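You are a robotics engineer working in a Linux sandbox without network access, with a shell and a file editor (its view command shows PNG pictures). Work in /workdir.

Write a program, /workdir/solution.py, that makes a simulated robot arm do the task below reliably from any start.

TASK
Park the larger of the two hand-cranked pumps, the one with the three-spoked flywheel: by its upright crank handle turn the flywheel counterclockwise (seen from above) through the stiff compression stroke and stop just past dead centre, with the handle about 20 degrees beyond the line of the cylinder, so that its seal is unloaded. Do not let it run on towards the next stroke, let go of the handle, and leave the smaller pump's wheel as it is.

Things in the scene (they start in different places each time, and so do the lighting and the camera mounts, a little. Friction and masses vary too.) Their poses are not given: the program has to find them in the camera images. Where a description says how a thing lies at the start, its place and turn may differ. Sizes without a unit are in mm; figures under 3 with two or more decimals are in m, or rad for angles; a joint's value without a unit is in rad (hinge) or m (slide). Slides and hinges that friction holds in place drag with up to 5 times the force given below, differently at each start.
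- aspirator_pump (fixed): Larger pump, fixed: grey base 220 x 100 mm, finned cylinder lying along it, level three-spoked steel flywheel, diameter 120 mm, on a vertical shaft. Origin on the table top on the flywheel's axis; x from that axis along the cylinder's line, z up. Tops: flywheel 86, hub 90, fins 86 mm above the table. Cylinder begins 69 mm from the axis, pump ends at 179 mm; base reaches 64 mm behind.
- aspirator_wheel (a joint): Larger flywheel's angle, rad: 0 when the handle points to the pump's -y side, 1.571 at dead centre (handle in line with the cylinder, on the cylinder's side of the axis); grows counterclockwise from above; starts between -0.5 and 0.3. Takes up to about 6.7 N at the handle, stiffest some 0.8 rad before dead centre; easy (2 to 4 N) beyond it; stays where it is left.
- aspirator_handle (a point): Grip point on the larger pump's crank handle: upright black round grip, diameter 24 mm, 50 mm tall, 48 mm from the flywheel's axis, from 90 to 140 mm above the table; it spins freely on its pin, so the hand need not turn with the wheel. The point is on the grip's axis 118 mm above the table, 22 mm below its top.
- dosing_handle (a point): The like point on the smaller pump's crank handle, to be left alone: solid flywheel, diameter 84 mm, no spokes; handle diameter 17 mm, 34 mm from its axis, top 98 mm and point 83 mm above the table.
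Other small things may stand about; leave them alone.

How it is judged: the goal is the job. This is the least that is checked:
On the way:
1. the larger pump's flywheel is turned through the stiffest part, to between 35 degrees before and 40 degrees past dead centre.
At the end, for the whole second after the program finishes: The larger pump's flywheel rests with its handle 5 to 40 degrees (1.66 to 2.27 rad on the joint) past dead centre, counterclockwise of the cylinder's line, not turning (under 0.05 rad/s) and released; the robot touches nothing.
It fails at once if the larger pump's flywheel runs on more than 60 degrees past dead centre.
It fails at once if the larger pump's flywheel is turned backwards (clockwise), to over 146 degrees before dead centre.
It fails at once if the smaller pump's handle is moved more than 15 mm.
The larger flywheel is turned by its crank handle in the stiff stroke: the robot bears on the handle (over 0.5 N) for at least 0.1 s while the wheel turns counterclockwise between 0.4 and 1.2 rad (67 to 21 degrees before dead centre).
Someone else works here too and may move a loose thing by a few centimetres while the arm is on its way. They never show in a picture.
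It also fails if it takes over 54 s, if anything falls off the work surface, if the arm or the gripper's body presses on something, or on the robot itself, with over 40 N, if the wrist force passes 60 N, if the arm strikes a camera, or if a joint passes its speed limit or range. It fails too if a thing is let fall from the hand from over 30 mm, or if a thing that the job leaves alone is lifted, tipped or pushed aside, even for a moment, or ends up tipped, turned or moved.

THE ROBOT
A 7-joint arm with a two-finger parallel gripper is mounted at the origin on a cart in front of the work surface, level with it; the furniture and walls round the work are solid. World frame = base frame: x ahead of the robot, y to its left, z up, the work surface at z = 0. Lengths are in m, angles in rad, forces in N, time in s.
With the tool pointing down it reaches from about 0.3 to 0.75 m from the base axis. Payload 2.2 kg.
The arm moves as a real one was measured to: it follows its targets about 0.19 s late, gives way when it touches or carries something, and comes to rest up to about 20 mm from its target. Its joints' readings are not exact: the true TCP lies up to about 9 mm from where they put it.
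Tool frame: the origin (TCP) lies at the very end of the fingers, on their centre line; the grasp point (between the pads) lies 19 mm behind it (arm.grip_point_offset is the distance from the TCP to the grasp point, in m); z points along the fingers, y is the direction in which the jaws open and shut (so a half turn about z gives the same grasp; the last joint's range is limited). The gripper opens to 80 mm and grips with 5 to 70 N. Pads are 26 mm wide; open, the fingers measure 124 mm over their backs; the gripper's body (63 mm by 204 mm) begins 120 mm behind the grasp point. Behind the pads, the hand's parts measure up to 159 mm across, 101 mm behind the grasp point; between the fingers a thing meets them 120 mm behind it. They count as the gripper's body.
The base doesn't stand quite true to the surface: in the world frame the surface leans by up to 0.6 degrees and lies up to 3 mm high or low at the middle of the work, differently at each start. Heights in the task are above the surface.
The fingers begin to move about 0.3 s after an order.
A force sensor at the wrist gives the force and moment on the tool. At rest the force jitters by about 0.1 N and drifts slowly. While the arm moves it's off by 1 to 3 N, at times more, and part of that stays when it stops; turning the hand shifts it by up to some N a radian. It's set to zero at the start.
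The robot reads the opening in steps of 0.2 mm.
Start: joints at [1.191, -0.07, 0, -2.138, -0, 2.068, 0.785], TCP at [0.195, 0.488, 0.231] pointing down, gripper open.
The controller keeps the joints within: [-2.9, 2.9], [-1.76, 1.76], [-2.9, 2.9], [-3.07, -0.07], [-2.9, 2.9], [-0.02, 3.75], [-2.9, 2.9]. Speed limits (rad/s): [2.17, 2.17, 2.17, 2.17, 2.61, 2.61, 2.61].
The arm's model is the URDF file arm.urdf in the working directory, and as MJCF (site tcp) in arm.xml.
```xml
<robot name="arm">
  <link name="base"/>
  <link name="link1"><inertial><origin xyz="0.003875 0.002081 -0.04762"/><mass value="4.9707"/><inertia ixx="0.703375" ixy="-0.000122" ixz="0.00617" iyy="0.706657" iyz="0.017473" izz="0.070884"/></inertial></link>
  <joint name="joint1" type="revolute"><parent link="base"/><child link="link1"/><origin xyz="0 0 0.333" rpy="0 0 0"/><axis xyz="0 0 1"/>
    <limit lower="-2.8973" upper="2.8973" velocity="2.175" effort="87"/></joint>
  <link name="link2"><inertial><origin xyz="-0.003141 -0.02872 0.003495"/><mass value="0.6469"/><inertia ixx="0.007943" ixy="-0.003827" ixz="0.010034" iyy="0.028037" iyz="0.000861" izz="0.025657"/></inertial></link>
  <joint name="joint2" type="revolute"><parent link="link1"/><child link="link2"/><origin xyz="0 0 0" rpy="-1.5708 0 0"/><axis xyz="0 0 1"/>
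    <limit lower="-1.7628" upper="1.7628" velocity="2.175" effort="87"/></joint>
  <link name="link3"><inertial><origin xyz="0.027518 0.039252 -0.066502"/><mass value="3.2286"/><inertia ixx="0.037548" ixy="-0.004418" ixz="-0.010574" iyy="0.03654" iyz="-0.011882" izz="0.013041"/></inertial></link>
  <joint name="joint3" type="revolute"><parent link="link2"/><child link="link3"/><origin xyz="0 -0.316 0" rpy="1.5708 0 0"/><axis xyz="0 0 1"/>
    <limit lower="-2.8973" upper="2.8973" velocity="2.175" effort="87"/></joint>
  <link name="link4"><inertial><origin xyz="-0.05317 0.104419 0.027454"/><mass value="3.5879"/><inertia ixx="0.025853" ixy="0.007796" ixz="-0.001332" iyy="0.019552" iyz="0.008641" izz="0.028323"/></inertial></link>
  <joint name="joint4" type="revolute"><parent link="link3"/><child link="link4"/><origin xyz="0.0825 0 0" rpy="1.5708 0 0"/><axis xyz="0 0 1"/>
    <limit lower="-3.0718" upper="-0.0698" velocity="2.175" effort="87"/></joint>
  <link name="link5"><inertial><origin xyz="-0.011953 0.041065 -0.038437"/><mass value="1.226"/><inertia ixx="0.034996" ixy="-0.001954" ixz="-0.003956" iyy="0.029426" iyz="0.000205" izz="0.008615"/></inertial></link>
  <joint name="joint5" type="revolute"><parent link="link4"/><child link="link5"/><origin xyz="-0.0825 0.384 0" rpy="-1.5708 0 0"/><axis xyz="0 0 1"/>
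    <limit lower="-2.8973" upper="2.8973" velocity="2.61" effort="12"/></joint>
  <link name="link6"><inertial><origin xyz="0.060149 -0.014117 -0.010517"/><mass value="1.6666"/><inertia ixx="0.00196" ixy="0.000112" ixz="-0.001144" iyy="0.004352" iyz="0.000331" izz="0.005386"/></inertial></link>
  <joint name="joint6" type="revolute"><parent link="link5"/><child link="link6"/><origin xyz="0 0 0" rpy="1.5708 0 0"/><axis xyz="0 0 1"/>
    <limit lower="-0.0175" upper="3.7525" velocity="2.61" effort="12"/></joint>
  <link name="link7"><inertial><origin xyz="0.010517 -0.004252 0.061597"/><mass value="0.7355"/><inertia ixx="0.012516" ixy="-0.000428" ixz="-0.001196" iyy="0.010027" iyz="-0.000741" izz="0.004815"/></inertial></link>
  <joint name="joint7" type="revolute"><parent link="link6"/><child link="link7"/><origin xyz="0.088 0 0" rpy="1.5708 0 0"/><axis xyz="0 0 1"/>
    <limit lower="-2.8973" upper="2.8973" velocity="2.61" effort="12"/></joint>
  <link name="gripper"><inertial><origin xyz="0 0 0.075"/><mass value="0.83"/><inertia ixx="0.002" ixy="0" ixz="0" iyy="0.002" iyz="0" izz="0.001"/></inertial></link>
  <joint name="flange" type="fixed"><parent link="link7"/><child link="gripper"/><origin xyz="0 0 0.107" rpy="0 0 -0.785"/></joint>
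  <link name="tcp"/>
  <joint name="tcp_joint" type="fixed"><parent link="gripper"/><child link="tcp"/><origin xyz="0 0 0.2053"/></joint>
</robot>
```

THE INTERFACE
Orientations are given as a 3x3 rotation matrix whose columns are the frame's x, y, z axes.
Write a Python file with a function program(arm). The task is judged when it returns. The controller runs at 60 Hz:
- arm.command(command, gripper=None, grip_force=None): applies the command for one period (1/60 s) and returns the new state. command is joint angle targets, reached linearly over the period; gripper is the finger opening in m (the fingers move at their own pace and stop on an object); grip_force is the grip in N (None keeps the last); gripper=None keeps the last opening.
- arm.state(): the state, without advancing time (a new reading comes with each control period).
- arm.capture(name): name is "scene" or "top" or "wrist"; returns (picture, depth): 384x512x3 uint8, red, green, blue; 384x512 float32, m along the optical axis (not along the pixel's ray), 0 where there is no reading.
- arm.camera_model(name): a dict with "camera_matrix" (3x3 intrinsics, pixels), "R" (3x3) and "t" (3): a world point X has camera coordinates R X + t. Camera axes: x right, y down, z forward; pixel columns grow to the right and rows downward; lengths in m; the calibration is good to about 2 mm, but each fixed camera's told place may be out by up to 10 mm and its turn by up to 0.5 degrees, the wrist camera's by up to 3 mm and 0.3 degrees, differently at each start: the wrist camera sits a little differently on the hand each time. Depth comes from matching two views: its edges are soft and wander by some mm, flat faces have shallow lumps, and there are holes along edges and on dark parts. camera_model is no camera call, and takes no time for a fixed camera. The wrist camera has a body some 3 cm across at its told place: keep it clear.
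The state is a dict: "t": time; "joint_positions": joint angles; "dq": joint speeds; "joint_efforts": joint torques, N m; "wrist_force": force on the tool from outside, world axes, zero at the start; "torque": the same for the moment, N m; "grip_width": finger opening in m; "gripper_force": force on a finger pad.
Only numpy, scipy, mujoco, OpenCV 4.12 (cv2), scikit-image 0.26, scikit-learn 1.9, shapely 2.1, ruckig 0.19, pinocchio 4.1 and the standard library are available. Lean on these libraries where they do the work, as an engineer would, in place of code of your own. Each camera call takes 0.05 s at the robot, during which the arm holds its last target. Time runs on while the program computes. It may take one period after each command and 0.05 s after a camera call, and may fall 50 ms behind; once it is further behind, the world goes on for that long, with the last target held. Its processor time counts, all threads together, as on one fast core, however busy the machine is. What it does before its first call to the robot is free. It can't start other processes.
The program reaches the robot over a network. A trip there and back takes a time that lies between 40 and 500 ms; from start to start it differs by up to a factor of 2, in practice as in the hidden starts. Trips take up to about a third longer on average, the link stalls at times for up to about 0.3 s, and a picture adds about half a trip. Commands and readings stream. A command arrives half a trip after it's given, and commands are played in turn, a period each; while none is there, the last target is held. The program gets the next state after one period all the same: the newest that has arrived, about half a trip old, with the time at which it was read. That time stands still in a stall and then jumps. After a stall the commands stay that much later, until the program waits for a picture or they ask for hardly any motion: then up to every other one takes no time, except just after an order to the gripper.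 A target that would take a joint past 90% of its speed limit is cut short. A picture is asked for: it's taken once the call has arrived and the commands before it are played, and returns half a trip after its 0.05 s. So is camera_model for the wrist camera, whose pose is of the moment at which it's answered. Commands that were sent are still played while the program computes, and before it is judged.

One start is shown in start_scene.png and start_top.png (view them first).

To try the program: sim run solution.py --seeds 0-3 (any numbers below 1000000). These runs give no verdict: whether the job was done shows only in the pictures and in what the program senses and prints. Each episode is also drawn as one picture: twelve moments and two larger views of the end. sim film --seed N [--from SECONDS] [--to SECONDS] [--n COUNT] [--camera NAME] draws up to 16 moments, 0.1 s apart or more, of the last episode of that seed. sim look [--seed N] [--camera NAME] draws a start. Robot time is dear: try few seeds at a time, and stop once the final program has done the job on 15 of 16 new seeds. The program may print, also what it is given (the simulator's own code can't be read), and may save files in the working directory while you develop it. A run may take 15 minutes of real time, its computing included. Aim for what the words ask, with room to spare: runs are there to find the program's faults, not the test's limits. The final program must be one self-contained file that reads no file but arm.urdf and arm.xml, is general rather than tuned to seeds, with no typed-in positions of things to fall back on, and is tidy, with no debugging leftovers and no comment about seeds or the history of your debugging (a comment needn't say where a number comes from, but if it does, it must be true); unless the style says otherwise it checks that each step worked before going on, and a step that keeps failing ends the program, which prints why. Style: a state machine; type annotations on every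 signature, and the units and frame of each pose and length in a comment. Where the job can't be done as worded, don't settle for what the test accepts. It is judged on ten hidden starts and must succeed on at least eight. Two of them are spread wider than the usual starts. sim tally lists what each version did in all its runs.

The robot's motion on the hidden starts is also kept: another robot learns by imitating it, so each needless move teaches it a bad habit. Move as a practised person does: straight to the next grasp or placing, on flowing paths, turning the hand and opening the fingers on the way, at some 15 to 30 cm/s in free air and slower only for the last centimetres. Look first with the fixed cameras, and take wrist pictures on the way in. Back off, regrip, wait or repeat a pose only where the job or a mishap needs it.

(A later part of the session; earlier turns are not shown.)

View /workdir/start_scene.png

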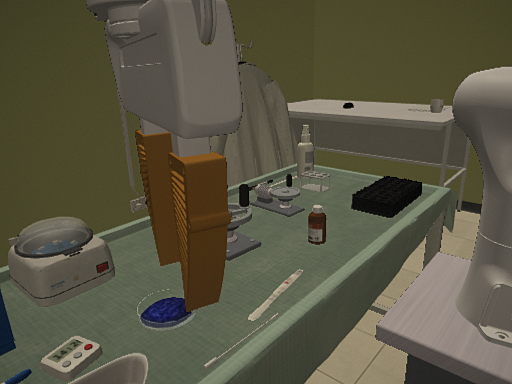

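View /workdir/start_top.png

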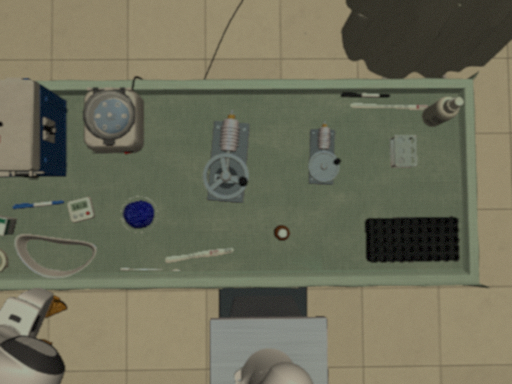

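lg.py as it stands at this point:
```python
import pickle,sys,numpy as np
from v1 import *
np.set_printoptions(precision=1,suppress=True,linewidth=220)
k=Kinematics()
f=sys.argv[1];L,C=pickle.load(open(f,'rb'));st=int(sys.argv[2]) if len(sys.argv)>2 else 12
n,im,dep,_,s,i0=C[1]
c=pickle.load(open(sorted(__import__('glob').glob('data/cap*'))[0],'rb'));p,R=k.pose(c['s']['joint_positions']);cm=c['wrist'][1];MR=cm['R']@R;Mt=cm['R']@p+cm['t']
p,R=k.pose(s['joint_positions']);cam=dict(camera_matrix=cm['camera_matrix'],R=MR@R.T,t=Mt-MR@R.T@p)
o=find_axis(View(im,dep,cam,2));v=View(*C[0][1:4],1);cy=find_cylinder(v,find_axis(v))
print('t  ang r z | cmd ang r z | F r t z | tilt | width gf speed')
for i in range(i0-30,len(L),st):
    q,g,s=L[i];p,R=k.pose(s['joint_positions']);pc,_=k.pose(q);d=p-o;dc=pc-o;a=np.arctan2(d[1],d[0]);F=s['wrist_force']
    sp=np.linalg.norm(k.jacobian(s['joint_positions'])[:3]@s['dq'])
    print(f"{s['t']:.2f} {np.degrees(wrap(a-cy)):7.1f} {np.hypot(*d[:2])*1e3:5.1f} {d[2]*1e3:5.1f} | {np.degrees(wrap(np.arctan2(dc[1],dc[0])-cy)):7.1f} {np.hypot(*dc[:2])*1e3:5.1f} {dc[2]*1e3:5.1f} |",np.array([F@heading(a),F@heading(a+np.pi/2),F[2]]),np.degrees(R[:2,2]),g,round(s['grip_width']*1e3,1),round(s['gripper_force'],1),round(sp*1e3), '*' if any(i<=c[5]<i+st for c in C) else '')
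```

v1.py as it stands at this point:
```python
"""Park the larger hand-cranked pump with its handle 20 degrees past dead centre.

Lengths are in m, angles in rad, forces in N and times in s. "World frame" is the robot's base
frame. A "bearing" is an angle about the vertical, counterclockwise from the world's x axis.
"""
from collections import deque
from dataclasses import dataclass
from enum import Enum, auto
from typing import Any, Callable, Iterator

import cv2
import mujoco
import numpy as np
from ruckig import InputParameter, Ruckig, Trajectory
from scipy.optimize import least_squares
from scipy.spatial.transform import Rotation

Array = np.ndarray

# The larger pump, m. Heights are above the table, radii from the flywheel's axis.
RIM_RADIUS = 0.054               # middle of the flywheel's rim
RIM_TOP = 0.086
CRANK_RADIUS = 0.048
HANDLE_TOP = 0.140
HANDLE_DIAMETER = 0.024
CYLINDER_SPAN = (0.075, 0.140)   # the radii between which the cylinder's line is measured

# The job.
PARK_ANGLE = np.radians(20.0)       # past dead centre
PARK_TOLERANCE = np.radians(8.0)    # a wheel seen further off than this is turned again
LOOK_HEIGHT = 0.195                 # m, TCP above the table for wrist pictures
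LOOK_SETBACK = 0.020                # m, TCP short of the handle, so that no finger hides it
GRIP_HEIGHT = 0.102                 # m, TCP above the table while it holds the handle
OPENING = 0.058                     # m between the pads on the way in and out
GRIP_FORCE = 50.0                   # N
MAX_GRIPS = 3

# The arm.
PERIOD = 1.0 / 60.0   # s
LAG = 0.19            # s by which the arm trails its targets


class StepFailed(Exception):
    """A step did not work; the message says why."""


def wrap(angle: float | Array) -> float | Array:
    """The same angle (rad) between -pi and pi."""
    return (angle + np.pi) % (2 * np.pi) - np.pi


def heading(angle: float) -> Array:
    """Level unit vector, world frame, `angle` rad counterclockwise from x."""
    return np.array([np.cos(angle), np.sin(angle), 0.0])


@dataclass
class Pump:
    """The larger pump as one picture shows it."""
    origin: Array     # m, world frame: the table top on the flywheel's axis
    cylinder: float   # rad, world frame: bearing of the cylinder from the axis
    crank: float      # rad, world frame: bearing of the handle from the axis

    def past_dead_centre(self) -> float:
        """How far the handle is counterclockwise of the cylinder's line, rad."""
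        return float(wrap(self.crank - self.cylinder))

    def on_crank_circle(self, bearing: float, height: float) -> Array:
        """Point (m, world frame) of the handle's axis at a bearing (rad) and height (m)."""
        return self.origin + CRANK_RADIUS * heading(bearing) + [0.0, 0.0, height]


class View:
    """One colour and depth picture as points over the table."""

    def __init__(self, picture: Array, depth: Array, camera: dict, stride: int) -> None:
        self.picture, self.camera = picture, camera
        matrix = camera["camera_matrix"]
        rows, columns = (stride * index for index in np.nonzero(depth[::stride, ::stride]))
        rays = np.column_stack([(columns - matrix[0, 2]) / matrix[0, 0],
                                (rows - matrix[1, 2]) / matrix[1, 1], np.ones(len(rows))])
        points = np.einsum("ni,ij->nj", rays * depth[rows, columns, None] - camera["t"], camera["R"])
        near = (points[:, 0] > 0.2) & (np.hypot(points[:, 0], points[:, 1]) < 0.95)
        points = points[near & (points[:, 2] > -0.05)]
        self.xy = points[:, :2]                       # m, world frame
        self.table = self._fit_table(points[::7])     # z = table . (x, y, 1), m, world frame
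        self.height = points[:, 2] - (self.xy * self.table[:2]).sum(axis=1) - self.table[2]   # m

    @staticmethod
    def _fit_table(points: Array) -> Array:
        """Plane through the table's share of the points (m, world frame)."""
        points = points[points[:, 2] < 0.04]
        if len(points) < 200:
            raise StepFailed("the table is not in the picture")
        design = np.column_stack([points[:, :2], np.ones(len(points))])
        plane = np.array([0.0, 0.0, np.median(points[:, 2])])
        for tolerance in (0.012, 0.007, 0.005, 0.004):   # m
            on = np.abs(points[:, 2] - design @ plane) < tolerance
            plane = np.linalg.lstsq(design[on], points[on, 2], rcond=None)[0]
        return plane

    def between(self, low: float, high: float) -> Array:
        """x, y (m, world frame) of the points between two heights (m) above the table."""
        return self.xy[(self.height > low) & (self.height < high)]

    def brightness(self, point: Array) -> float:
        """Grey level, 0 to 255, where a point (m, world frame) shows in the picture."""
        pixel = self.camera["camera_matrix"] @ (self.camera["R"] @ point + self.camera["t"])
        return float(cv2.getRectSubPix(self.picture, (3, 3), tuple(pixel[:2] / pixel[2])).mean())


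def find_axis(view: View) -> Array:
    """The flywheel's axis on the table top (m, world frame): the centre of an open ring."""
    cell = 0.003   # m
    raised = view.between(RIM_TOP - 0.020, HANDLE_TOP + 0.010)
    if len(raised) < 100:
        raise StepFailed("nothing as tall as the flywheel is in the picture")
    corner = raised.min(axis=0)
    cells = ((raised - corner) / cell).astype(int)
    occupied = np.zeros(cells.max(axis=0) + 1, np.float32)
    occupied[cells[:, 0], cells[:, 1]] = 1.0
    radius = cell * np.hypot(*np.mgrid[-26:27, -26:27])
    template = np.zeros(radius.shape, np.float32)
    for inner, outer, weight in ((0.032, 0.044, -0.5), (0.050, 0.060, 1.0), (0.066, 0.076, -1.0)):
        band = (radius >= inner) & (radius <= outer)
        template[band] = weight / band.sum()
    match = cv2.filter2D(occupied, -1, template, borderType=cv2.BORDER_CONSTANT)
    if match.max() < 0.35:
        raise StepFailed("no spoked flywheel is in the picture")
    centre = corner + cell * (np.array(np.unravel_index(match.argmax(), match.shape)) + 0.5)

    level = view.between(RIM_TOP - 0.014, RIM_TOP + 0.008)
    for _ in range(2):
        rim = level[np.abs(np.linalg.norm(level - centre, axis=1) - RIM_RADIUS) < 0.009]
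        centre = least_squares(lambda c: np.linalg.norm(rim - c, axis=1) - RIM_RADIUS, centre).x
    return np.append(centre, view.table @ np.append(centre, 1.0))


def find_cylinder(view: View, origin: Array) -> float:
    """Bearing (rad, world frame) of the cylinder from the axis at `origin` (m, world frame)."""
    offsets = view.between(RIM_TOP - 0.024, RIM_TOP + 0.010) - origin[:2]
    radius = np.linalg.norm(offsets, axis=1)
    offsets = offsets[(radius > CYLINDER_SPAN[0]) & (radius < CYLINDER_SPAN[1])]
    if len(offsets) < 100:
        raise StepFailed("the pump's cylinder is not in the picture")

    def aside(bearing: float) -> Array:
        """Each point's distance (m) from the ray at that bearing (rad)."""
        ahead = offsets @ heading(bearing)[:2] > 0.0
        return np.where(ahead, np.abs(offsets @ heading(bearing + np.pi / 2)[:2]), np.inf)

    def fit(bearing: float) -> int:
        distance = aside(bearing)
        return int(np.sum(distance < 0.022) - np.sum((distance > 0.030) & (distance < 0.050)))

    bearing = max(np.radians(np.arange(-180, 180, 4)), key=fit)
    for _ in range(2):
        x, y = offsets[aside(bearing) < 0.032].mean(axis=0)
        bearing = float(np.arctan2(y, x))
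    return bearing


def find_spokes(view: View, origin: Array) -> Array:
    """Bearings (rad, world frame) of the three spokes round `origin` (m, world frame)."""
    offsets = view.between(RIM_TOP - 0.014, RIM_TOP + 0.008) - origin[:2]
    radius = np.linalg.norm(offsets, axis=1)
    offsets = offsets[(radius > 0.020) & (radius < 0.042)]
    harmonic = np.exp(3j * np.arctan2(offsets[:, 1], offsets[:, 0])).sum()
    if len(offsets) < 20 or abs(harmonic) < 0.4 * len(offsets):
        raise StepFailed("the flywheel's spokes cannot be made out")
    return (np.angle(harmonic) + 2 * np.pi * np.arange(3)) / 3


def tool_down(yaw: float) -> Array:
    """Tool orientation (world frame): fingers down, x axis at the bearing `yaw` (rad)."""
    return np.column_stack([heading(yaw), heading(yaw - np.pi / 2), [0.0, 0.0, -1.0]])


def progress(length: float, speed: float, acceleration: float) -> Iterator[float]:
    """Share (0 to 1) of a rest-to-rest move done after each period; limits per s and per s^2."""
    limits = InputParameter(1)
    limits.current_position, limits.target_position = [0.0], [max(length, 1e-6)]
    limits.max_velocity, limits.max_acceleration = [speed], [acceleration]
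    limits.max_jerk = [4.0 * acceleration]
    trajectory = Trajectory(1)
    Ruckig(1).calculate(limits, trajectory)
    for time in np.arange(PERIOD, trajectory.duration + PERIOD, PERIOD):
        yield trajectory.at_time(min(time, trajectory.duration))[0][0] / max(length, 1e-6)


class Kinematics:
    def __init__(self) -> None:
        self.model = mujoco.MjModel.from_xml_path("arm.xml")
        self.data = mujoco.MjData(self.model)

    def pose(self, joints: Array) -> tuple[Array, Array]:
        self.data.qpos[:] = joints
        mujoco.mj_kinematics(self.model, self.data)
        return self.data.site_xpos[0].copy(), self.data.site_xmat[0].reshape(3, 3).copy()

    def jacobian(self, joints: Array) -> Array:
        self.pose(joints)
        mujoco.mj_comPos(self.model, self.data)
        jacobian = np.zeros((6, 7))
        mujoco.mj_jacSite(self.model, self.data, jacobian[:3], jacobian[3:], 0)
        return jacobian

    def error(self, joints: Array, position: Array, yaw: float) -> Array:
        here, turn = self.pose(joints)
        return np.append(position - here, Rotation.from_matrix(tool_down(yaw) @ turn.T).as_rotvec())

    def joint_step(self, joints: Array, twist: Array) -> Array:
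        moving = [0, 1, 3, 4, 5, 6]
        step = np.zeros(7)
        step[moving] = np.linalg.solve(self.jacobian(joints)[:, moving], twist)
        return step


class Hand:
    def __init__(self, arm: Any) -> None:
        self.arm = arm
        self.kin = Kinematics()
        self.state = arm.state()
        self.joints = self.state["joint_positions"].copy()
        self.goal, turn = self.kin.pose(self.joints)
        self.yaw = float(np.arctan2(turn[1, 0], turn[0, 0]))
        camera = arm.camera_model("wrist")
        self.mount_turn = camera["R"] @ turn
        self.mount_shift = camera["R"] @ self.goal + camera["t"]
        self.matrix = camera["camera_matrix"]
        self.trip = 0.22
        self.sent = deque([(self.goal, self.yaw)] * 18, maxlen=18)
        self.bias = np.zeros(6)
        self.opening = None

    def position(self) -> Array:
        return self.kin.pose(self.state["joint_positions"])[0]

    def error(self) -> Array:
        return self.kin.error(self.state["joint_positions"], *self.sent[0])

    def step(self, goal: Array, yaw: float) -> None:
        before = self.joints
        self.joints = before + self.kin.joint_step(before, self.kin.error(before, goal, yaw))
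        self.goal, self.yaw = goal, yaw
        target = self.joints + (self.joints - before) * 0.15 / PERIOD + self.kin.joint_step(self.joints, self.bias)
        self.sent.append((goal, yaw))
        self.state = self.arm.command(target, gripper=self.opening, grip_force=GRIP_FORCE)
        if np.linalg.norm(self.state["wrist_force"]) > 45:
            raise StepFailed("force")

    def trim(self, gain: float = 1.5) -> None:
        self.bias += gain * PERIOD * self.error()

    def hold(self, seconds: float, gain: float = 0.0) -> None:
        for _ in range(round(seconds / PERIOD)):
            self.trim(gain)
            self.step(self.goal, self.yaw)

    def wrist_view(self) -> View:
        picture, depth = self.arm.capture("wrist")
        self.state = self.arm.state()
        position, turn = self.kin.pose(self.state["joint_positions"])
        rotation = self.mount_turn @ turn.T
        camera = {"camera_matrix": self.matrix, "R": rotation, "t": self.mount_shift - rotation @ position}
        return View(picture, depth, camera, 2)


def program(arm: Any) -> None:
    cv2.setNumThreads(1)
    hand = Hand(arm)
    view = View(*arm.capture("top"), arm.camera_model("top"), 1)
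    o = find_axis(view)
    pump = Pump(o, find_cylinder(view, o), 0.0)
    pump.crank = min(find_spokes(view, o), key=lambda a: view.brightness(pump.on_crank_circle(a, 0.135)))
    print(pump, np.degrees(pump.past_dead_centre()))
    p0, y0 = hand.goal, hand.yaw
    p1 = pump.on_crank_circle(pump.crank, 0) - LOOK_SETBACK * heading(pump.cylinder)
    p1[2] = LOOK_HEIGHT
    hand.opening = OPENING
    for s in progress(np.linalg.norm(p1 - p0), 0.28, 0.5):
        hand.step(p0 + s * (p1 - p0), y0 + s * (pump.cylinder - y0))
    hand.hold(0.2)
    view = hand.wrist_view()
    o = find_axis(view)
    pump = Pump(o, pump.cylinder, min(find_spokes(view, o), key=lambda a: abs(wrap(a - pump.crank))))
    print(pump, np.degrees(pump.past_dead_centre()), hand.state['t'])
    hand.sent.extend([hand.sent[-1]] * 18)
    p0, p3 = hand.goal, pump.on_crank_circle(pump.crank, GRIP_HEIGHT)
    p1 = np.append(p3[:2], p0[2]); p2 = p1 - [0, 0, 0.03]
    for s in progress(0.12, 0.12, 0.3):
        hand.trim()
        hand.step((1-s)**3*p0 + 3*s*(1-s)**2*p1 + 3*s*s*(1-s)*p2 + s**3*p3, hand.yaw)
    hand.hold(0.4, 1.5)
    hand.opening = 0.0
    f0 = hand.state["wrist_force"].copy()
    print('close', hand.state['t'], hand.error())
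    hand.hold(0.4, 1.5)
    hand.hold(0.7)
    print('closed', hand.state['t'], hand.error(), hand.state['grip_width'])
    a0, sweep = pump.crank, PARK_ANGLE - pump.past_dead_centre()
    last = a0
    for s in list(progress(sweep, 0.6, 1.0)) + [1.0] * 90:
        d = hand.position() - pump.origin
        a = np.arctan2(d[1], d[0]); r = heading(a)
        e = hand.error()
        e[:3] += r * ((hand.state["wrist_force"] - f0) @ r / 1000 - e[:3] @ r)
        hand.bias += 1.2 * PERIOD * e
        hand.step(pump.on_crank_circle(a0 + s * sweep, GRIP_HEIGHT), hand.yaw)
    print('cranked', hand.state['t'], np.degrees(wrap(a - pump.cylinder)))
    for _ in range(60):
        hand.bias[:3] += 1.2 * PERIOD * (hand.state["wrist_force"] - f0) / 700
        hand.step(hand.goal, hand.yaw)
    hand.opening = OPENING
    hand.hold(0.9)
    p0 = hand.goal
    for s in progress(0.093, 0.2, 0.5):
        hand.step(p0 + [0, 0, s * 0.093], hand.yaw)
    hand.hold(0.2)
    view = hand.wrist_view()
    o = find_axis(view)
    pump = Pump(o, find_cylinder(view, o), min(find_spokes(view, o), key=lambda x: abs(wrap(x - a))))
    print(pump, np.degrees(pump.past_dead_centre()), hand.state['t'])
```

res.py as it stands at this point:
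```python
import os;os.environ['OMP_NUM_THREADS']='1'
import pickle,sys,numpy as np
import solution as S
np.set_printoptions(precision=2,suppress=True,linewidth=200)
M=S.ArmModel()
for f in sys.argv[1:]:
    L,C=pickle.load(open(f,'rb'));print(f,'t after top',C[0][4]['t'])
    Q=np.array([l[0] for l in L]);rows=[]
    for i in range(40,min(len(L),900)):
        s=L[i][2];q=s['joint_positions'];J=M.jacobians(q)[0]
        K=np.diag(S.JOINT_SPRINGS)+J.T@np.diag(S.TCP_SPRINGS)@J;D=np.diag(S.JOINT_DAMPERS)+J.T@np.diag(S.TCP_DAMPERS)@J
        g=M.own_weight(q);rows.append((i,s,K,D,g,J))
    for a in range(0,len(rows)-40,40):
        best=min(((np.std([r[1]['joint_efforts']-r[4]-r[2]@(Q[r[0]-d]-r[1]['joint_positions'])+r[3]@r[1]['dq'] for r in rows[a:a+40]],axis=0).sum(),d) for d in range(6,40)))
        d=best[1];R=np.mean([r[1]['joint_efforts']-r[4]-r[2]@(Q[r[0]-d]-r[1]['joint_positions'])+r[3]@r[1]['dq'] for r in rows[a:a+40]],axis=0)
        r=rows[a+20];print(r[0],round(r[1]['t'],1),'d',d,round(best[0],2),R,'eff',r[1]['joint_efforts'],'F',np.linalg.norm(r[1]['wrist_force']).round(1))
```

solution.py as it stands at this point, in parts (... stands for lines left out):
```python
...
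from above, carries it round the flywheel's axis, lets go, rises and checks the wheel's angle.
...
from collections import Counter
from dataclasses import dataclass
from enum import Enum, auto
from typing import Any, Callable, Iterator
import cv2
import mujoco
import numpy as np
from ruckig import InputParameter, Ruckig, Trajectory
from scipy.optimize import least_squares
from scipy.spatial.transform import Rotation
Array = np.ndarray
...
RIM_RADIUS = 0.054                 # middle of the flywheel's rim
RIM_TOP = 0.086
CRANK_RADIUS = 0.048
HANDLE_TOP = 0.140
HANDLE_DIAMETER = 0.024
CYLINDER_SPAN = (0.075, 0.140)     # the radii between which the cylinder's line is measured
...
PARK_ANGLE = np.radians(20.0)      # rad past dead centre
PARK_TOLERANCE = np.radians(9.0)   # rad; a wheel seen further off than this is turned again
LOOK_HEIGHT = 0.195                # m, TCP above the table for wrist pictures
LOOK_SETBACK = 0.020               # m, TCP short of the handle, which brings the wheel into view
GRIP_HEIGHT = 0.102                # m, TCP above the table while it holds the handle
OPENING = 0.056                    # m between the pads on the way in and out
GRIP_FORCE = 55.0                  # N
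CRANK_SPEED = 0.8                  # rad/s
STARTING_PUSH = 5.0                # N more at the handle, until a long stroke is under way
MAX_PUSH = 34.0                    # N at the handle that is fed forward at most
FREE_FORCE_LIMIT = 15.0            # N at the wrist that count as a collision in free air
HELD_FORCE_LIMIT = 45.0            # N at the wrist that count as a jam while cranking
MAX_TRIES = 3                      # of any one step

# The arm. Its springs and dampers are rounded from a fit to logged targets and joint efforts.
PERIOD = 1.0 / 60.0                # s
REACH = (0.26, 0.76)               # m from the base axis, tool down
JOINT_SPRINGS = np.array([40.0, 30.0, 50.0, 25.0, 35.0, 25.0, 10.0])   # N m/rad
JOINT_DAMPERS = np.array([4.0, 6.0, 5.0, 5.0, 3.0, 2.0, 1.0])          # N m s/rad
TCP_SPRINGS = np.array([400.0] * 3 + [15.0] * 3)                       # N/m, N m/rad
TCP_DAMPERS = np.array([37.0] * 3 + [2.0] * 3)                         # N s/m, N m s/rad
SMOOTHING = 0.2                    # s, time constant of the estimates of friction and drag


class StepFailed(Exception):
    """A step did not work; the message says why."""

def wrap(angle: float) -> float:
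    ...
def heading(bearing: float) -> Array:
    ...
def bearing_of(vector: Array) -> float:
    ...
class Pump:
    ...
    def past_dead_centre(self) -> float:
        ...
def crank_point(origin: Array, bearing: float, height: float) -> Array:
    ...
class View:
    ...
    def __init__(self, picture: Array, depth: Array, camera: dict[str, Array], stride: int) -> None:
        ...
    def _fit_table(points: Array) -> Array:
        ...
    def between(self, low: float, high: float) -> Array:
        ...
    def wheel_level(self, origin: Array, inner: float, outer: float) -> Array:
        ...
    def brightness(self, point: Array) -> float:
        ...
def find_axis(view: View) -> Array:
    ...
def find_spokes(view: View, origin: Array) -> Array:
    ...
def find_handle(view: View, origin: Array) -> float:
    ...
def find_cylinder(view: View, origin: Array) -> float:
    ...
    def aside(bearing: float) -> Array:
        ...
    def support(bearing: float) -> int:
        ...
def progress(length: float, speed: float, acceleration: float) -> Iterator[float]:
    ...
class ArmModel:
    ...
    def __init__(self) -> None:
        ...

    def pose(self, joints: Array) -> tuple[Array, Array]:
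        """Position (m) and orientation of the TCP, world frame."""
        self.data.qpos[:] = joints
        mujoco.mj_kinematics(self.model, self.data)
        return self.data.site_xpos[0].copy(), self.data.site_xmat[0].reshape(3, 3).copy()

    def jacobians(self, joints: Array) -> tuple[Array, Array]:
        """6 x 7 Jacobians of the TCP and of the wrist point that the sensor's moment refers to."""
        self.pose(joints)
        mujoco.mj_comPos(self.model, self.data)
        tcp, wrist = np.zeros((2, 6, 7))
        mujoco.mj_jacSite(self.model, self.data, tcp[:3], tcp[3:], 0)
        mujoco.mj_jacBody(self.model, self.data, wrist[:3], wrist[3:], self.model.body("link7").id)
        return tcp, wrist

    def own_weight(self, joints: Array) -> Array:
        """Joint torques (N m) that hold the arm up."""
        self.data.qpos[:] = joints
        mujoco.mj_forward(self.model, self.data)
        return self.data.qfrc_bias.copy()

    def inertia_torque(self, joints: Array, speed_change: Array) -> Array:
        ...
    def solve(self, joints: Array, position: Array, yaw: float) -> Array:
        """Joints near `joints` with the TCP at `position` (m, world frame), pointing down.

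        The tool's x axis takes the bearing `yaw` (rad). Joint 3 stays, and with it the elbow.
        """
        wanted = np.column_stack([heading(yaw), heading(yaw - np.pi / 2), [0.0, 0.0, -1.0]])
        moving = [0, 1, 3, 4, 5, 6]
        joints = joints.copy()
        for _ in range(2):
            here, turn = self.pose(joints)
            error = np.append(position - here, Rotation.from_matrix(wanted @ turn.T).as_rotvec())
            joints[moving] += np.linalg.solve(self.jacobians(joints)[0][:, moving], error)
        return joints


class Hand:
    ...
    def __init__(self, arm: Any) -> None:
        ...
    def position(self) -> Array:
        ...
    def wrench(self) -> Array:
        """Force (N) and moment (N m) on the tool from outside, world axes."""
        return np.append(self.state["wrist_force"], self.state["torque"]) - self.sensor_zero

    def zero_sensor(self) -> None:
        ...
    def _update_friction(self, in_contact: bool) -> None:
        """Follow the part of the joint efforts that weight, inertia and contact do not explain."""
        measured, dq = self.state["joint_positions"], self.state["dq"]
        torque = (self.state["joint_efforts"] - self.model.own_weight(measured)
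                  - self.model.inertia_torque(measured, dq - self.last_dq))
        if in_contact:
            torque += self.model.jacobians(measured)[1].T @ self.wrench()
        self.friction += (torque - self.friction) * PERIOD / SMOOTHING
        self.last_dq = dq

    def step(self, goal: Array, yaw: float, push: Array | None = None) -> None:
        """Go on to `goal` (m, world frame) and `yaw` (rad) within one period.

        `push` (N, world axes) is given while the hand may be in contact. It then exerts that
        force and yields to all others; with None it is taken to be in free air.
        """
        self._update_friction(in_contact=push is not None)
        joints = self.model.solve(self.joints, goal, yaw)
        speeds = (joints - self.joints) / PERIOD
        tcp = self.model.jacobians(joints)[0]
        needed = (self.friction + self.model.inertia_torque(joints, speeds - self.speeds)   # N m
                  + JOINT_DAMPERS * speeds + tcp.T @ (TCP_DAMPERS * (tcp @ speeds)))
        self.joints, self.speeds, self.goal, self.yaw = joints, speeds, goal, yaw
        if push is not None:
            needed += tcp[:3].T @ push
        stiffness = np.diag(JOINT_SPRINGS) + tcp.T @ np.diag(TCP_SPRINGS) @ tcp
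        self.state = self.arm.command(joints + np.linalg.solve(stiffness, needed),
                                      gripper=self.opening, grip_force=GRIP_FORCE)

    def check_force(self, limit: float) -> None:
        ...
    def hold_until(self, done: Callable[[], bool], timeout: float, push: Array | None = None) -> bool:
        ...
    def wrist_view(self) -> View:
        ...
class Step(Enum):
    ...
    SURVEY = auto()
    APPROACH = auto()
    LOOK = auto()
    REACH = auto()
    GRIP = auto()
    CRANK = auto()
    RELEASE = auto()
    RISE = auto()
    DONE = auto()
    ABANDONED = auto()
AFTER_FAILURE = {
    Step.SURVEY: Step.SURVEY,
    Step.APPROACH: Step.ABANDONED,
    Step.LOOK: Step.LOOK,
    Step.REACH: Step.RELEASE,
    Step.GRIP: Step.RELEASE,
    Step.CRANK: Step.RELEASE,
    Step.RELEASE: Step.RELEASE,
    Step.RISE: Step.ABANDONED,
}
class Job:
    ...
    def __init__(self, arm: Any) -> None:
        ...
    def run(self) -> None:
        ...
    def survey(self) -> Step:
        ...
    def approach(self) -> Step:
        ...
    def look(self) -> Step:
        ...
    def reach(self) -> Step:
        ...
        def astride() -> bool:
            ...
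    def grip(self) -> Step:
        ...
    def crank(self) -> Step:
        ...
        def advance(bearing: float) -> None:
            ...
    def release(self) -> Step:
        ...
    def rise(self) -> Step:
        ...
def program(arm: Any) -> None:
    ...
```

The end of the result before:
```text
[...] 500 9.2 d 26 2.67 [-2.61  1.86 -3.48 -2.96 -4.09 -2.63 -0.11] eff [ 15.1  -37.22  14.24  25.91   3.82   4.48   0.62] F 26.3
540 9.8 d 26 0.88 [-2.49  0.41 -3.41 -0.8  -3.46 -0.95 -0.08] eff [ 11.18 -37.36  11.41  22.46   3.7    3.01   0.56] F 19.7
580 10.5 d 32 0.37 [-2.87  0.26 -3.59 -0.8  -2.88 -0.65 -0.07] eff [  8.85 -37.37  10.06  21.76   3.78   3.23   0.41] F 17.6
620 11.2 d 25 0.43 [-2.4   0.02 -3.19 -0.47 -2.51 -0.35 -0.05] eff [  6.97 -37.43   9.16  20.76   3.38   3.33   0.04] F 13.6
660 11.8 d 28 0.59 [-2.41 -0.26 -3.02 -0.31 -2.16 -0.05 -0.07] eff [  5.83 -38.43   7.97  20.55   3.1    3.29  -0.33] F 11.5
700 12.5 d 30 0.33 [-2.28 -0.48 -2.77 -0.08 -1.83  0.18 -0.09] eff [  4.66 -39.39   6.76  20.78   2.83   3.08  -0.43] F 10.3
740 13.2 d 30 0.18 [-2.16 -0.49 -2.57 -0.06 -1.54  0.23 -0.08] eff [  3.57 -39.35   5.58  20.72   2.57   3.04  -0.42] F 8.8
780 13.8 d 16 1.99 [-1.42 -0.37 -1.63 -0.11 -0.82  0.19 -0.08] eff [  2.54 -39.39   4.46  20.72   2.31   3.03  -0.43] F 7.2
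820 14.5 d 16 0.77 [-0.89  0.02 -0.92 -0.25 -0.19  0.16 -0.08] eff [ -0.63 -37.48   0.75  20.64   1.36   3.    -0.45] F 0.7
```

```bash
cd /workdir; python - <<'E'
s=open('solution.py').read()
def rep(a,b,n=1):
    global s
    assert s.count(a)==n,(a,s.count(a))
    s=s.replace(a,b)
rep('''TCP_SPRINGS = np.array([400.0] * 3 + [15.0] * 3)                       # N/m, N m/rad
TCP_DAMPERS = np.array([37.0] * 3 + [2.0] * 3)                         # N s/m, N m s/rad''','''FLANGE_SPRINGS = np.array([400.0] * 3 + [15.0] * 3)                    # N/m, N m/rad
FLANGE_DAMPERS = np.array([37.0] * 3 + [2.0] * 3)                      # N s/m, N m s/rad''')
a=s.index("    def jacobians(");b=s.index("    def own_weight")
s=s[:a]+'''    def jacobian(self, joints: Array, body: str | None = None) -> Array:
        """6 x 7 Jacobian of a body's origin, or of the TCP."""
        point = self.pose(joints)[0]
        if body is not None:
            point = self.data.body(body).xpos
        mujoco.mj_comPos(self.model, self.data)
        jacobian = np.zeros((6, 7))
        mujoco.mj_jac(self.model, self.data, jacobian[:3], jacobian[3:], point,
                      self.model.body("gripper").id)
        return jacobian

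'''+s[b:]
rep("self.jacobians(joints)[0][:, moving]","self.jacobian(joints)[:, moving]")
rep('''            torque += self.model.jacobians(measured)[1].T @ self.wrench()''','''            torque += self.model.jacobian(measured, "link7").T @ self.wrench()''')
rep('"""Force (N) and moment (N m) on the tool from outside, world axes."""','"""Force (N) and moment (N m, about link 7\'s origin) on the tool from outside, world axes."""')
rep("tcp = self.model.jacobians(joints)[0]",'flange = self.model.jacobian(joints, "gripper")')
rep("tcp.T @ (TCP_DAMPERS * (tcp @ speeds))","flange.T @ (FLANGE_DAMPERS * (flange @ speeds))")
rep("tcp[:3].T @ push","self.model.jacobian(joints)[:3].T @ push")
rep("tcp.T @ np.diag(TCP_SPRINGS) @ tcp","flange.T @ np.diag(FLANGE_SPRINGS) @ flange")
open('solution.py','w').write(s)
s=open('res.py').read().replace("M.jacobians(q)[0]","M.jacobian(q,'gripper')").replace("TCP_","FLANGE_");open('res.py','w').write(s)
s=open('fake.py').read().replace("tg=s.tg+","Jf=np.zeros((6,7));mujoco.mj_jacBody(m,d,Jf[:3],Jf[3:],8);tg=s.tg+").replace("J.T@np.diag(S.TCP_SPRINGS)@J","Jf.T@np.diag(S.FLANGE_SPRINGS)@Jf").replace("J.T@np.diag(S.TCP_DAMPERS)@J","Jf.T@np.diag(S.FLANGE_DAMPERS)@Jf");open('fake.py','w').write(s)
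E
python res.py $(grep -o 'data/run.*pkl' out.txt) | cut -c1-75; f=$(grep -o 'data/run.*pkl' out.txt | tail -2); for x in $f; do python lg.py $x 15 | head -40; done
```

```text
data/run_1799217665218619026.pkl t after top 0.4167
60 1.4 d 16 2.35 [ 0.54  0.32 -0.07  0.45  0.01  0.05 -0.08] eff [ -0.92 -2
100 2.1 d 18 0.74 [-0.39  0.12 -0.78  0.01 -0.06 -0.04 -0.13] eff [ -0.94 -
140 2.8 d 18 0.83 [-0.19  0.15 -0.6   0.17 -0.04  0.08 -0.12] eff [-0.5  -9
180 3.4 d 18 1.23 [ 0.05 -0.19 -0.3   0.02 -0.01  0.08 -0.09] eff [ -0.24 -
220 4.4 d 17 0.66 [ 0.07  0.14  0.08  0.    0.02 -0.01 -0.09] eff [ -0.61 -
260 5.1 d 16 0.45 [ 0.07 -0.31  0.08  0.13  0.   -0.02 -0.09] eff [  0.09 -
300 5.8 d 17 0.17 [ 0.09 -0.01  0.09  0.03 -0.01  0.01 -0.08] eff [  1.04 -
340 6.4 d 17 0.2 [ 0.09 -0.    0.09  0.03 -0.01  0.01 -0.08] eff [  1.03 -3
380 7.1 d 17 0.19 [ 0.07  0.01  0.08  0.01 -0.01 -0.01 -0.08] eff [  2.71 -
420 7.8 d 17 0.42 [ 0.08  0.01  0.12 -0.   -0.   -0.04 -0.08] eff [  7.57 -
460 8.4 d 17 0.29 [ 0.09 -0.02  0.17 -0.02 -0.01 -0.04 -0.08] eff [  8.54 -
500 9.1 d 17 0.25 [ 0.11  0.    0.17  0.01 -0.01 -0.05 -0.07] eff [  9.43 -
540 9.8 d 17 0.2 [ 0.1   0.04  0.16  0.06 -0.01 -0.02 -0.07] eff [  6.27 -3
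580 10.4 d 17 0.16 [ 0.1   0.05  0.11  0.08 -0.02 -0.   -0.07] eff [  2.69 
620 11.1 d 17 0.07 [ 0.09  0.01  0.1   0.04 -0.01  0.   -0.07] eff [  1.7  
660 11.8 d 17 0.07 [ 0.09  0.01  0.09  0.04 -0.01  0.01 -0.08] eff [  0.69 
700 12.4 d 17 0.06 [ 0.09  0.    0.09  0.04 -0.01  0.01 -0.08] eff [  0.38 
740 13.1 d 16 0.06 [ 0.09 -0.    0.09  0.04 -0.01  0.02 -0.08] eff [  0.27 
780 13.8 d 17 0.06 [ 0.09  0.01  0.09  0.04 -0.01  0.01 -0.08] eff [  0.34 
820 14.4 d 17 0.06 [ 0.09  0.01  0.09  0.04 -0.01  0.01 -0.08] eff [  0.45 
860 15.1 d 17 0.32 [ 0.09  0.03  0.1   0.03 -0.01 -0.   -0.08] eff [ -0.45 
data/run_1799217706779261785.pkl t after top 0.4583
60 1.5 d 18 1.49 [ 0.59 -0.09  0.02  0.24 -0.    0.   -0.11] eff [ -0.78 -2
100 2.1 d 19 1.71 [-0.44 -0.19 -0.88 -0.07  0.04 -0.03  0.14] eff [ -0.76 -
140 2.8 d 18 0.98 [ 0.56 -0.4  -0.13 -0.19  0.   -0.03 -0.09] eff [  0.   -
180 3.9 d 17 0.86 [-0.16 -0.13 -0.18 -0.05  0.01 -0.04 -0.08] eff [ -0.9  -
220 4.5 d 19 0.78 [-0.21 -0.08 -0.25 -0.24 -0.01  0.03 -0.08] eff [ -0.66 -
260 5.2 d 19 0.24 [-0.19 -0.22 -0.19 -0.05 -0.01 -0.01 -0.07] eff [ -0.91 -
300 5.9 d 18 0.36 [-0.18 -0.16 -0.18 -0.1   0.   -0.   -0.07] eff [ -1.53 -
340 6.5 d 18 0.19 [-0.18 -0.17 -0.18 -0.1  -0.01  0.   -0.08] eff [ -2.43 -
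380 7.2 d 19 0.3 [-0.2  -0.19 -0.19 -0.18 -0.01 -0.02 -0.08] eff [ -3.72 -2
420 7.9 d 19 0.48 [-0.31 -0.24 -0.3  -0.23 -0.   -0.04 -0.08] eff [  1.23 -
460 8.6 d 19 0.31 [-0.36 -0.23 -0.29 -0.16  0.01 -0.05 -0.08] eff [  7.05 -
500 9.2 d 19 0.14 [-0.3  -0.22 -0.22 -0.12 -0.01 -0.07 -0.07] eff [  9.73 -
540 9.8 d 21 0.21 [-0.23 -0.16 -0.21 -0.09 -0.02 -0.09 -0.07] eff [  8.48 -
580 10.5 d 24 0.1 [-0.28 -0.18 -0.25 -0.12 -0.01 -0.07 -0.07] eff [  7.65 -
620 11.2 d 24 0.09 [-0.28 -0.19 -0.25 -0.1  -0.01 -0.06 -0.07] eff [  6.91 
660 11.9 d 24 0.09 [-0.27 -0.18 -0.25 -0.11 -0.01 -0.06 -0.07] eff [  5.68 
700 12.5 d 23 0.06 [-0.24 -0.18 -0.21 -0.1  -0.01 -0.05 -0.07] eff [  4.72 
740 13.2 d 23 0.07 [-0.24 -0.18 -0.22 -0.1  -0.01 -0.04 -0.07] eff [  3.97 
780 13.9 d 24 0.73 [-0.19 -0.16 -0.19 -0.1  -0.05 -0.04 -0.08] eff [  3.4  
820 14.6 d 22 0.24 [-0.23 -0.17 -0.23 -0.1  -0.01 -0.   -0.08] eff [ -0.59 
860 15.2 d 22 0.57 [-0.17  0.08 -0.16 -0.3  -0.    0.03 -0.09] eff [ -0.77 
data/run_1799217710968548748.pkl t after top 0.5667
60 1.6 d 22 2.11 [ 0.71 -0.07  0.26  0.25  0.01  0.01 -0.1 ] eff [ -1.22 -2
100 2.2 d 23 1.25 [-0.26 -0.25 -0.58 -0.08 -0.   -0.07  0.03] eff [ -0.68 -
140 2.9 d 23 1.04 [-0.32 -0.32 -0.7  -0.04 -0.01  0.02  0.01] eff [ -0.46 -
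180 3.6 d 23 2.14 [ 0.13 -0.69 -0.39 -0.26  0.01  0.01 -0.03] eff [ -0.77 -
220 4.7 d 23 0.93 [-0.3  -0.27 -0.28 -0.1   0.04 -0.05 -0.  ] eff [ -0.8  -
260 5.4 d 22 0.71 [-0.19 -0.42 -0.19 -0.17  0.   -0.02 -0.08] eff [ -0.77 -
300 6.1 d 22 0.24 [-0.23 -0.41 -0.21 -0.11 -0.01 -0.03 -0.08] eff [ -0.59 -
340 6.7 d 23 0.25 [-0.21 -0.29 -0.19 -0.18 -0.02 -0.03 -0.08] eff [ -0.47 -
380 7.4 d 23 0.42 [-0.21 -0.28 -0.17 -0.22 -0.   -0.04 -0.07] eff [ -1.3  -
420 8.1 d 25 0.16 [-0.22 -0.28 -0.19 -0.22 -0.01 -0.02 -0.08] eff [ -2.62 -
460 8.7 d 25 0.3 [-0.24 -0.3  -0.21 -0.25 -0.01 -0.05 -0.08] eff [ -1.64 -3
500 9.4 d 25 0.6 [-0.37 -0.35 -0.29 -0.29 -0.01 -0.09 -0.08] eff [  8.22 -3
540 10.1 d 26 0.46 [-0.14 -0.3  -0.08 -0.2   0.   -0.13 -0.05] eff [ 14.4  
580 10.7 d 25 0.19 [-0.25 -0.31 -0.17 -0.2  -0.01 -0.13 -0.06] eff [ 19.11 
620 11.4 d 25 0.19 [-0.24 -0.31 -0.15 -0.14 -0.01 -0.12 -0.06] eff [ 16.58 
660 12.1 d 25 0.11 [-0.23 -0.29 -0.18 -0.16 -0.02 -0.11 -0.06] eff [ 12.96 
700 12.7 d 25 0.13 [-0.22 -0.3  -0.19 -0.16 -0.02 -0.1  -0.06] eff [ 11.2  
740 13.4 d 25 0.09 [-0.23 -0.3  -0.19 -0.16 -0.02 -0.1  -0.07] eff [ 10.28 
780 14.1 d 25 0.08 [-0.23 -0.3  -0.18 -0.15 -0.02 -0.09 -0.07] eff [  9.5  
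820 14.7 d 25 0.13 [-0.26 -0.3  -0.21 -0.15 -0.02 -0.08 -0.07] eff [  8.84 
860 15.4 d 21 0.8 [-0.27 -0.26 -0.23 -0.16 -0.01 -0.07 -0.08] eff [  8.29 -
data/run_1799217664101248154.pkl t after top 0.4417
60 1.5 d 19 1.99 [-1.01 -0.05 -1.21 -0.11  0.03 -0.03  0.18] eff [ -0.92 -2
100 2.1 d 18 1.04 [ 0.02  0.06 -0.53  0.06  0.02  0.01  0.02] eff [ -0.74 -
140 2.8 d 18 1.28 [ 0.18 -0.02 -0.09 -0.02  0.01 -0.02 -0.07] eff [  0.35 -
180 3.8 d 23 2.25 [-0.35  0.73 -0.19  0.12  0.01 -0.06 -0.09] eff [ -1.   -
220 4.5 d 30 2.86 [-0.32  1.1  -0.21 -0.58 -0.06  0.28 -0.15] eff [ -1.04 -
260 5.2 d 29 0.16 [-0.   -0.02 -0.   -0.01 -0.01  0.02 -0.08] eff [ -0.72 -
300 5.8 d 28 0.37 [-0.01 -0.02 -0.    0.02 -0.01  0.01 -0.08] eff [ -0.69 -
340 6.5 d 28 0.13 [ 0.   -0.01  0.02 -0.01 -0.01  0.01 -0.08] eff [ -1.36 -
380 7.2 d 29 0.15 [-0.    0.02 -0.    0.07 -0.    0.01 -0.08] eff [ -2.   -
420 7.8 d 28 0.22 [-0.07 -0.06 -0.06 -0.11 -0.01 -0.03 -0.08] eff [  0.02 -
460 8.5 d 29 0.36 [ 0.08 -0.07  0.09 -0.01 -0.   -0.06 -0.07] eff [ 10.02 -
500 9.2 d 29 0.2 [ 0.04 -0.05  0.09 -0.06  0.   -0.08 -0.04] eff [ 15.1  -3
540 9.8 d 28 0.17 [-0.04 -0.05  0.01  0.02 -0.01 -0.07 -0.07] eff [ 11.18 -
580 10.5 d 28 0.13 [ 0.01 -0.03 -0.    0.01 -0.02 -0.05 -0.07] eff [  8.85 
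620 11.2 d 28 0.11 [-0.   -0.03 -0.02  0.02 -0.01 -0.05 -0.07] eff [  6.97 
660 11.8 d 29 0.12 [-0.04 -0.05 -0.04  0.01 -0.01 -0.03 -0.08] eff [  5.83 
700 12.5 d 28 0.09 [-0.01 -0.03 -0.01  0.01 -0.01 -0.03 -0.08] eff [  4.66 
740 13.2 d 39 0.22 [-0.42 -0.05 -0.43  0.   -0.04 -0.02 -0.08] eff [  3.57 
780 13.8 d 16 0.55 [ 0.04 -0.02  0.04  0.01  0.   -0.01 -0.08] eff [  2.54 
820 14.5 d 17 0.3 [-0.    0.02 -0.   -0.   -0.    0.01 -0.08] eff [ -0.63 -
t  ang r z | cmd ang r z | F r t z | tilt | width gf speed
3.72   172.4 106.1 192.4 |  -130.9  56.3 192.6 | [-1.5  0.5  0.3] [-0.7  0.3] 0.056 56.0 0.0 282 
3.96  -157.2  70.9 189.1 |  -127.7  58.0 192.3 | [-0.3  1.6  0.3] [-0.6  0.3] 0.056 56.0 0.0 178 
4.69  -130.9  64.9 188.3 |  -124.5  58.0 190.2 | [ 0.1 -0.1 -0. ] [-0.2  0.1] 0.056 56.0 0.0 2 *
4.95  -130.8  64.7 188.2 |  -119.1  51.4 178.2 | [ 0.4 -0.3 -0. ] [-0.2  0.1] 0.056 56.0 0.0 0 
5.20  -129.5  64.5 187.2 |  -110.3  46.7 155.0 | [ 0.6  0.1 -0.1] [-0.3  0.1] 0.056 56.0 0.0 21 
5.46  -125.6  58.7 175.2 |  -108.7  45.9 126.1 | [-0.1 -0.2  0.5] [-0.8  0.4] 0.056 56.0 0.0 93 
5.70  -117.6  53.0 151.2 |  -109.6  45.9 108.8 | [-0.1 -1.1  0.7] [-0.8  0.3] 0.056 56.0 0.0 112 
5.94  -110.5  50.2 125.3 |  -113.3  47.0 104.7 | [-0.8 -0.  -0.3] [-0.6  0.2] 0.056 56.0 0.0 108 
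6.19  -110.2  50.0 106.0 |  -113.9  47.6 102.8 | [ 0.3  0.6 -0.3] [-0.5  0.2] 0.0 56.0 0.0 43 
6.44  -112.2  50.5 101.1 |  -115.6  47.5 103.9 | [ 0.1  0.2 -0.3] [-0.3  0.1] 0.0 56.0 0.0 10 
6.71  -113.0  50.7  99.7 |  -116.1  47.7 105.1 | [ 0.  -0.  -0.1] [-0.2  0.1] 0.0 54.4 0.0 3 
6.96  -113.7  49.3  99.3 |  -117.1  48.1 106.7 | [-4.9 -2.2  0.2] [-0.1  0.2] 0.0 31.2 2.9 63 
7.21  -115.8  45.0  99.3 |  -111.8  48.6 109.3 | [-1.6 -1.  -0.1] [-0.1  0.3] 0.0 20.6 55.0 1 
7.44  -115.8  45.1  99.3 |  -105.1  49.4 110.3 | [-2.  -0.6 -1.2] [0.  0.3] 0.0 20.6 55.0 0 
7.69  -115.6  45.0  99.4 |   -96.4  50.2 110.7 | [-1.3 -2.1 -1.6] [0.1 0.2] 0.0 20.6 55.0 1 
7.93  -115.5  45.0  99.4 |   -83.6  51.7 111.0 | [-1.4 -2.7 -1.3] [0.1 0.2] 0.0 20.6 55.0 1 
8.21  -115.3  45.0  99.5 |   -67.2  52.6 110.6 | [-1.9 -4.4 -2.4] [0.1 0.2] 0.0 20.6 55.0 0 
8.45  -114.8  44.8  99.6 |   -49.2  54.7 108.9 | [  0.6 -10.3   0. ] [0.1 0.3] 0.0 20.6 55.0 0 
8.70  -114.5  44.8  99.6 |   -29.4  56.6 110.2 | [  3.9 -15.    2. ] [-0.8  0.7] 0.0 20.6 55.0 1 
8.95  -113.7  44.8  99.7 |    -8.8  60.8 111.4 | [  9.4 -18.2   3.4] [-2.7  1.5] 0.0 20.6 55.0 13 
9.19  -103.6  44.5  99.8 |     5.1  62.1 110.8 | [ 12.7 -19.1   3.6] [-3.5  1.8] 0.0 20.6 55.0 49 
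9.45   -85.4  44.3 100.1 |    16.2  62.7 110.4 | [ 12.9 -21.2   3.3] [-3.4  1.1] 0.0 20.6 55.0 53 
9.71   -71.1  44.4 100.3 |    28.6  65.3 110.0 | [ 11.8 -22.2   2.7] [-3.5 -0.1] 0.0 20.6 55.0 27 
9.93   -64.3  44.4 100.4 |    40.8  67.8 108.8 | [ 13.4 -23.1   2.4] [-3.7 -0.8] 0.0 20.6 55.1 24 
10.20   -55.3  44.5 100.5 |    51.5  69.7 107.1 | [ 14.8 -23.7   1. ] [-3.7 -1.6] 0.0 20.6 55.1 28 
10.44   -47.0  44.6 100.6 |    58.8  70.9 105.2 | [ 16.8 -24.9  -0.7] [-3.6 -2.2] 0.0 20.6 55.2 25 
10.71   -39.5  44.7 100.6 |    62.5  71.8 103.3 | [ 19.7 -23.9  -2. ] [-3.5 -2.7] 0.0 20.6 55.2 18 
10.96   -34.4  44.8 100.6 |    63.3  72.4 102.0 | [ 20.1 -24.8  -2.3] [-3.3 -2.9] 0.0 20.6 55.2 22 
11.21   -25.3  45.5 100.7 |    63.9  72.7 101.4 | [ 17.2 -23.8  -1.4] [-2.5 -3.2] 0.0 20.6 55.2 36 
11.45   -14.1  46.5 100.7 |    64.1  72.5 101.4 | [ 12.  -23.3  -1.8] [-1.8 -3.4] 0.0 20.6 55.2 37 
11.68    -5.4  47.3 100.8 |    63.8  71.7 101.3 | [  9.4 -22.   -2. ] [-1.4 -3.5] 0.0 20.6 55.2 26 
11.94    -0.1  47.7 100.8 |    63.4  70.6 101.1 | [  7.3 -20.9  -1.9] [-1.  -3.1] 0.0 20.6 55.2 9 
12.21     1.9  47.9 100.8 |    62.7  68.7 101.2 | [  6.1 -21.   -1.4] [-0.9 -2.7] 0.0 20.6 55.1 4 
12.46     2.5  47.9 100.8 |    62.3  66.9 101.3 | [  5.9 -21.1  -1.6] [-0.8 -2.6] 0.0 20.6 55.1 0 
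12.68     2.4  47.9 100.8 |    61.8  65.2 101.6 | [  5.6 -20.   -1.1] [-0.8 -2.5] 0.0 20.6 55.1 1 
12.95     2.4  47.9 100.7 |    61.5  63.4 103.1 | [  5.  -19.2  -0. ] [-0.7 -2.3] 0.0 20.6 55.1 0 
13.21     2.3  48.0 100.7 |    61.3  61.7 104.9 | [  4.1 -18.6   1. ] [-0.7 -2.1] 0.0 20.6 55.0 0 
13.45     2.3  48.0 100.7 |    61.4  59.9 107.2 | [  3.9 -18.3   0.7] [-0.7 -2.1] 0.0 20.6 55.0 0 
13.71     2.2  48.0 100.7 |    61.0  58.7 107.9 | [  4.6 -17.8  -0.5] [-0.5 -2. ] 0.0 20.6 55.0 1 
t  ang r z | cmd ang r z | F r t z | tilt | width gf speed
2.57   175.2  91.5 195.2 |  -141.0  49.6 190.1 | [ 0.5  0.1 -1. ] [0.4 0.4] 0.056 56.0 0.0 245 
2.82  -154.6  66.9 188.6 |  -132.7  49.2 189.9 | [0.  0.6 0.2] [0.2 0.2] 0.056 56.0 0.0 139 
3.43  -133.3  55.6 185.4 |  -128.7  48.3 187.7 | [-0.8  0.4 -0.1] [-0.1  0. ] 0.056 56.0 0.0 5 *
3.67  -133.2  55.1 185.5 |  -112.7  43.0 175.2 | [-0.7 -0.1  0.1] [-0.1  0. ] 0.056 56.0 0.0 1 
3.91  -129.3  54.0 183.2 |   -90.5  43.4 153.8 | [ 0.3 -0.8 -0.4] [-0.3 -0. ] 0.056 56.0 0.0 45 
4.17  -112.9  49.9 167.9 |   -84.5  46.0 123.0 | [1.2 1.3 0.5] [-1.3 -0.3] 0.056 56.0 0.0 114 
4.42  -102.5  47.9 152.4 |   -84.7  47.2 108.2 | [-0.5  0.6  0.3] [-1.9 -0.4] 0.056 56.0 0.0 43 
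4.68   -91.3  46.3 136.3 |   -88.6  48.2 104.2 | [ 0.   1.2 -0.3] [-1.1 -0.2] 0.056 56.0 0.0 112 
4.93   -87.7  48.1 110.9 |   -90.0  48.7 101.8 | [-0.5 -0.2 -0.4] [-0.9 -0.2] 0.0 56.0 0.0 73 
5.16   -88.6  48.5 101.8 |   -91.5  48.5 101.8 | [-0.8  0.3 -0.5] [-0.7 -0.1] 0.0 56.0 0.0 18 
5.42   -90.0  48.9  98.8 |   -92.8  49.4 104.2 | [-0.8  0.1  0. ] [-0.5 -0.1] 0.0 56.0 0.0 8 
5.68   -90.9  49.1  97.4 |   -93.5  49.3 105.2 | [-0.7  0.2  0.1] [-0.4 -0.1] 0.0 49.1 0.0 3 
5.93   -90.3  46.1  97.5 |   -94.5  50.2 106.9 | [-5.2  0.4 -3. ] [-0.1  0.2] 0.0 24.6 2.5 55 
6.17   -90.4  45.0  97.4 |   -88.6  49.7 108.5 | [-3.   1.  -1.8] [-0.   0.1] 0.0 20.8 55.0 0 
6.43   -90.4  45.0  97.5 |   -82.9  49.8 109.0 | [-3.2  1.5 -2.8] [0.1 0.1] 0.0 20.8 55.0 1 
6.67   -90.3  45.0  97.5 |   -74.1  49.5 109.2 | [-3.   0.3 -2.7] [0.2 0.2] 0.0 20.8 55.0 1 
6.93   -90.2  45.0  97.5 |   -60.4  50.6 109.3 | [-3.1 -0.2 -2.7] [0.2 0.2] 0.0 20.8 55.0 0 
7.18   -90.1  45.0  97.6 |   -45.1  52.3 108.6 | [-2.6 -1.  -3.8] [0.2 0.2] 0.0 20.8 55.0 0 
7.42   -89.5  44.8  97.7 |   -27.6  54.7 107.7 | [-0.7 -7.5 -0.6] [0.2 0.2] 0.0 20.8 55.0 1 
7.67   -89.3  44.9  97.7 |    -7.2  56.7 109.5 | [  1.7 -12.4   1.5] [-0.8 -0. ] 0.0 20.8 55.0 1 
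7.93   -89.1  44.9  97.6 |    13.5  61.2 110.5 | [  6.5 -17.9   3.4] [-2.7 -0.4] 0.0 20.8 55.0 1 
8.18   -82.4  45.1  97.5 |    26.8  62.4 109.8 | [ 13.  -18.8   2.7] [-3.9 -0.6] 0.0 20.8 55.0 40 
8.42   -67.6  45.6  97.6 |    40.2  64.2 109.2 | [ 13.  -21.4   1.7] [-3.6 -1. ] 0.0 20.8 55.0 58 
8.68   -50.2  46.5  97.7 |    51.9  66.2 108.1 | [ 12.4 -20.6   1. ] [-2.9 -1.8] 0.0 20.8 55.0 42 
8.92   -39.5  47.0  97.8 |    59.0  67.4 107.1 | [ 13.7 -21.1  -0.7] [-2.4 -2.5] 0.0 20.8 55.0 37 
9.18   -27.9  47.7  97.8 |    62.4  68.5 106.1 | [ 15.1 -21.5  -1.8] [-1.8 -3.1] 0.0 20.8 55.1 38 
9.43   -15.3  48.6  97.8 |    62.5  68.7 104.5 | [ 13.7 -20.3  -4.1] [-1.4 -3.2] 0.0 20.8 55.1 49 
9.66    -1.7  49.8  97.9 |    61.5  68.2 104.3 | [ 10.7 -19.2  -3.4] [-0.5 -2.9] 0.0 20.8 55.1 53 
9.90     9.6  50.7  97.9 |    60.3  66.5 104.2 | [  5.4 -17.5  -3.2] [ 0.1 -2.7] 0.0 20.8 55.1 27 
10.18    13.0  51.0  97.9 |    59.3  64.4 103.4 | [  5.  -16.5  -3.2] [ 0.2 -2.6] 0.0 20.8 55.1 4 
10.43    14.2  51.0  97.9 |    57.3  62.0 102.9 | [  4.5 -16.7  -3.5] [ 0.2 -2.3] 0.0 20.8 55.0 3 
10.68    14.3  51.0  97.8 |    56.2  59.8 102.8 | [  4.1 -15.7  -2.8] [ 0.1 -2. ] 0.0 20.8 55.0 0 
10.93    14.1  51.0  97.8 |    54.6  57.5 102.8 | [  3.6 -14.1  -2.8] [ 0.  -1.8] 0.0 20.8 55.0 1 
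11.18    14.0  51.0  97.7 |    53.2  55.3 104.3 | [  2.8 -13.3  -0.8] [-0.  -1.6] 0.0 20.8 55.0 0 
11.42    14.0  51.0  97.7 |    52.3  52.9 106.7 | [  1.8 -12.2   0.7] [-0.1 -1.5] 0.0 20.8 55.0 1 
11.68    13.9  51.0  97.7 |    51.0  50.8 108.8 | [  2.2 -11.5   0.4] [-0.  -1.4] 0.0 20.8 55.0 0 
11.93    13.9  51.0  97.7 |    49.2  49.6 109.5 | [  3.2 -10.7  -1. ] [ 0.2 -1.2] 0.0 20.8 55.0 0 
12.18    13.9  51.0  97.8 |    47.2  48.7 109.6 | [ 4.3 -9.9 -2.5] [ 0.5 -1.1] 0.0 20.8 55.0 1 
12.43    13.9  51.0  97.8 |    45.2  47.9 109.7 | [ 4.4 -9.  -3.1] [ 0.6 -0.9] 0.0 20.8 55.0 1 
Exception ignored on flushing sys.stdout:
BrokenPipeError: [Errno 32] Broken pipe
```

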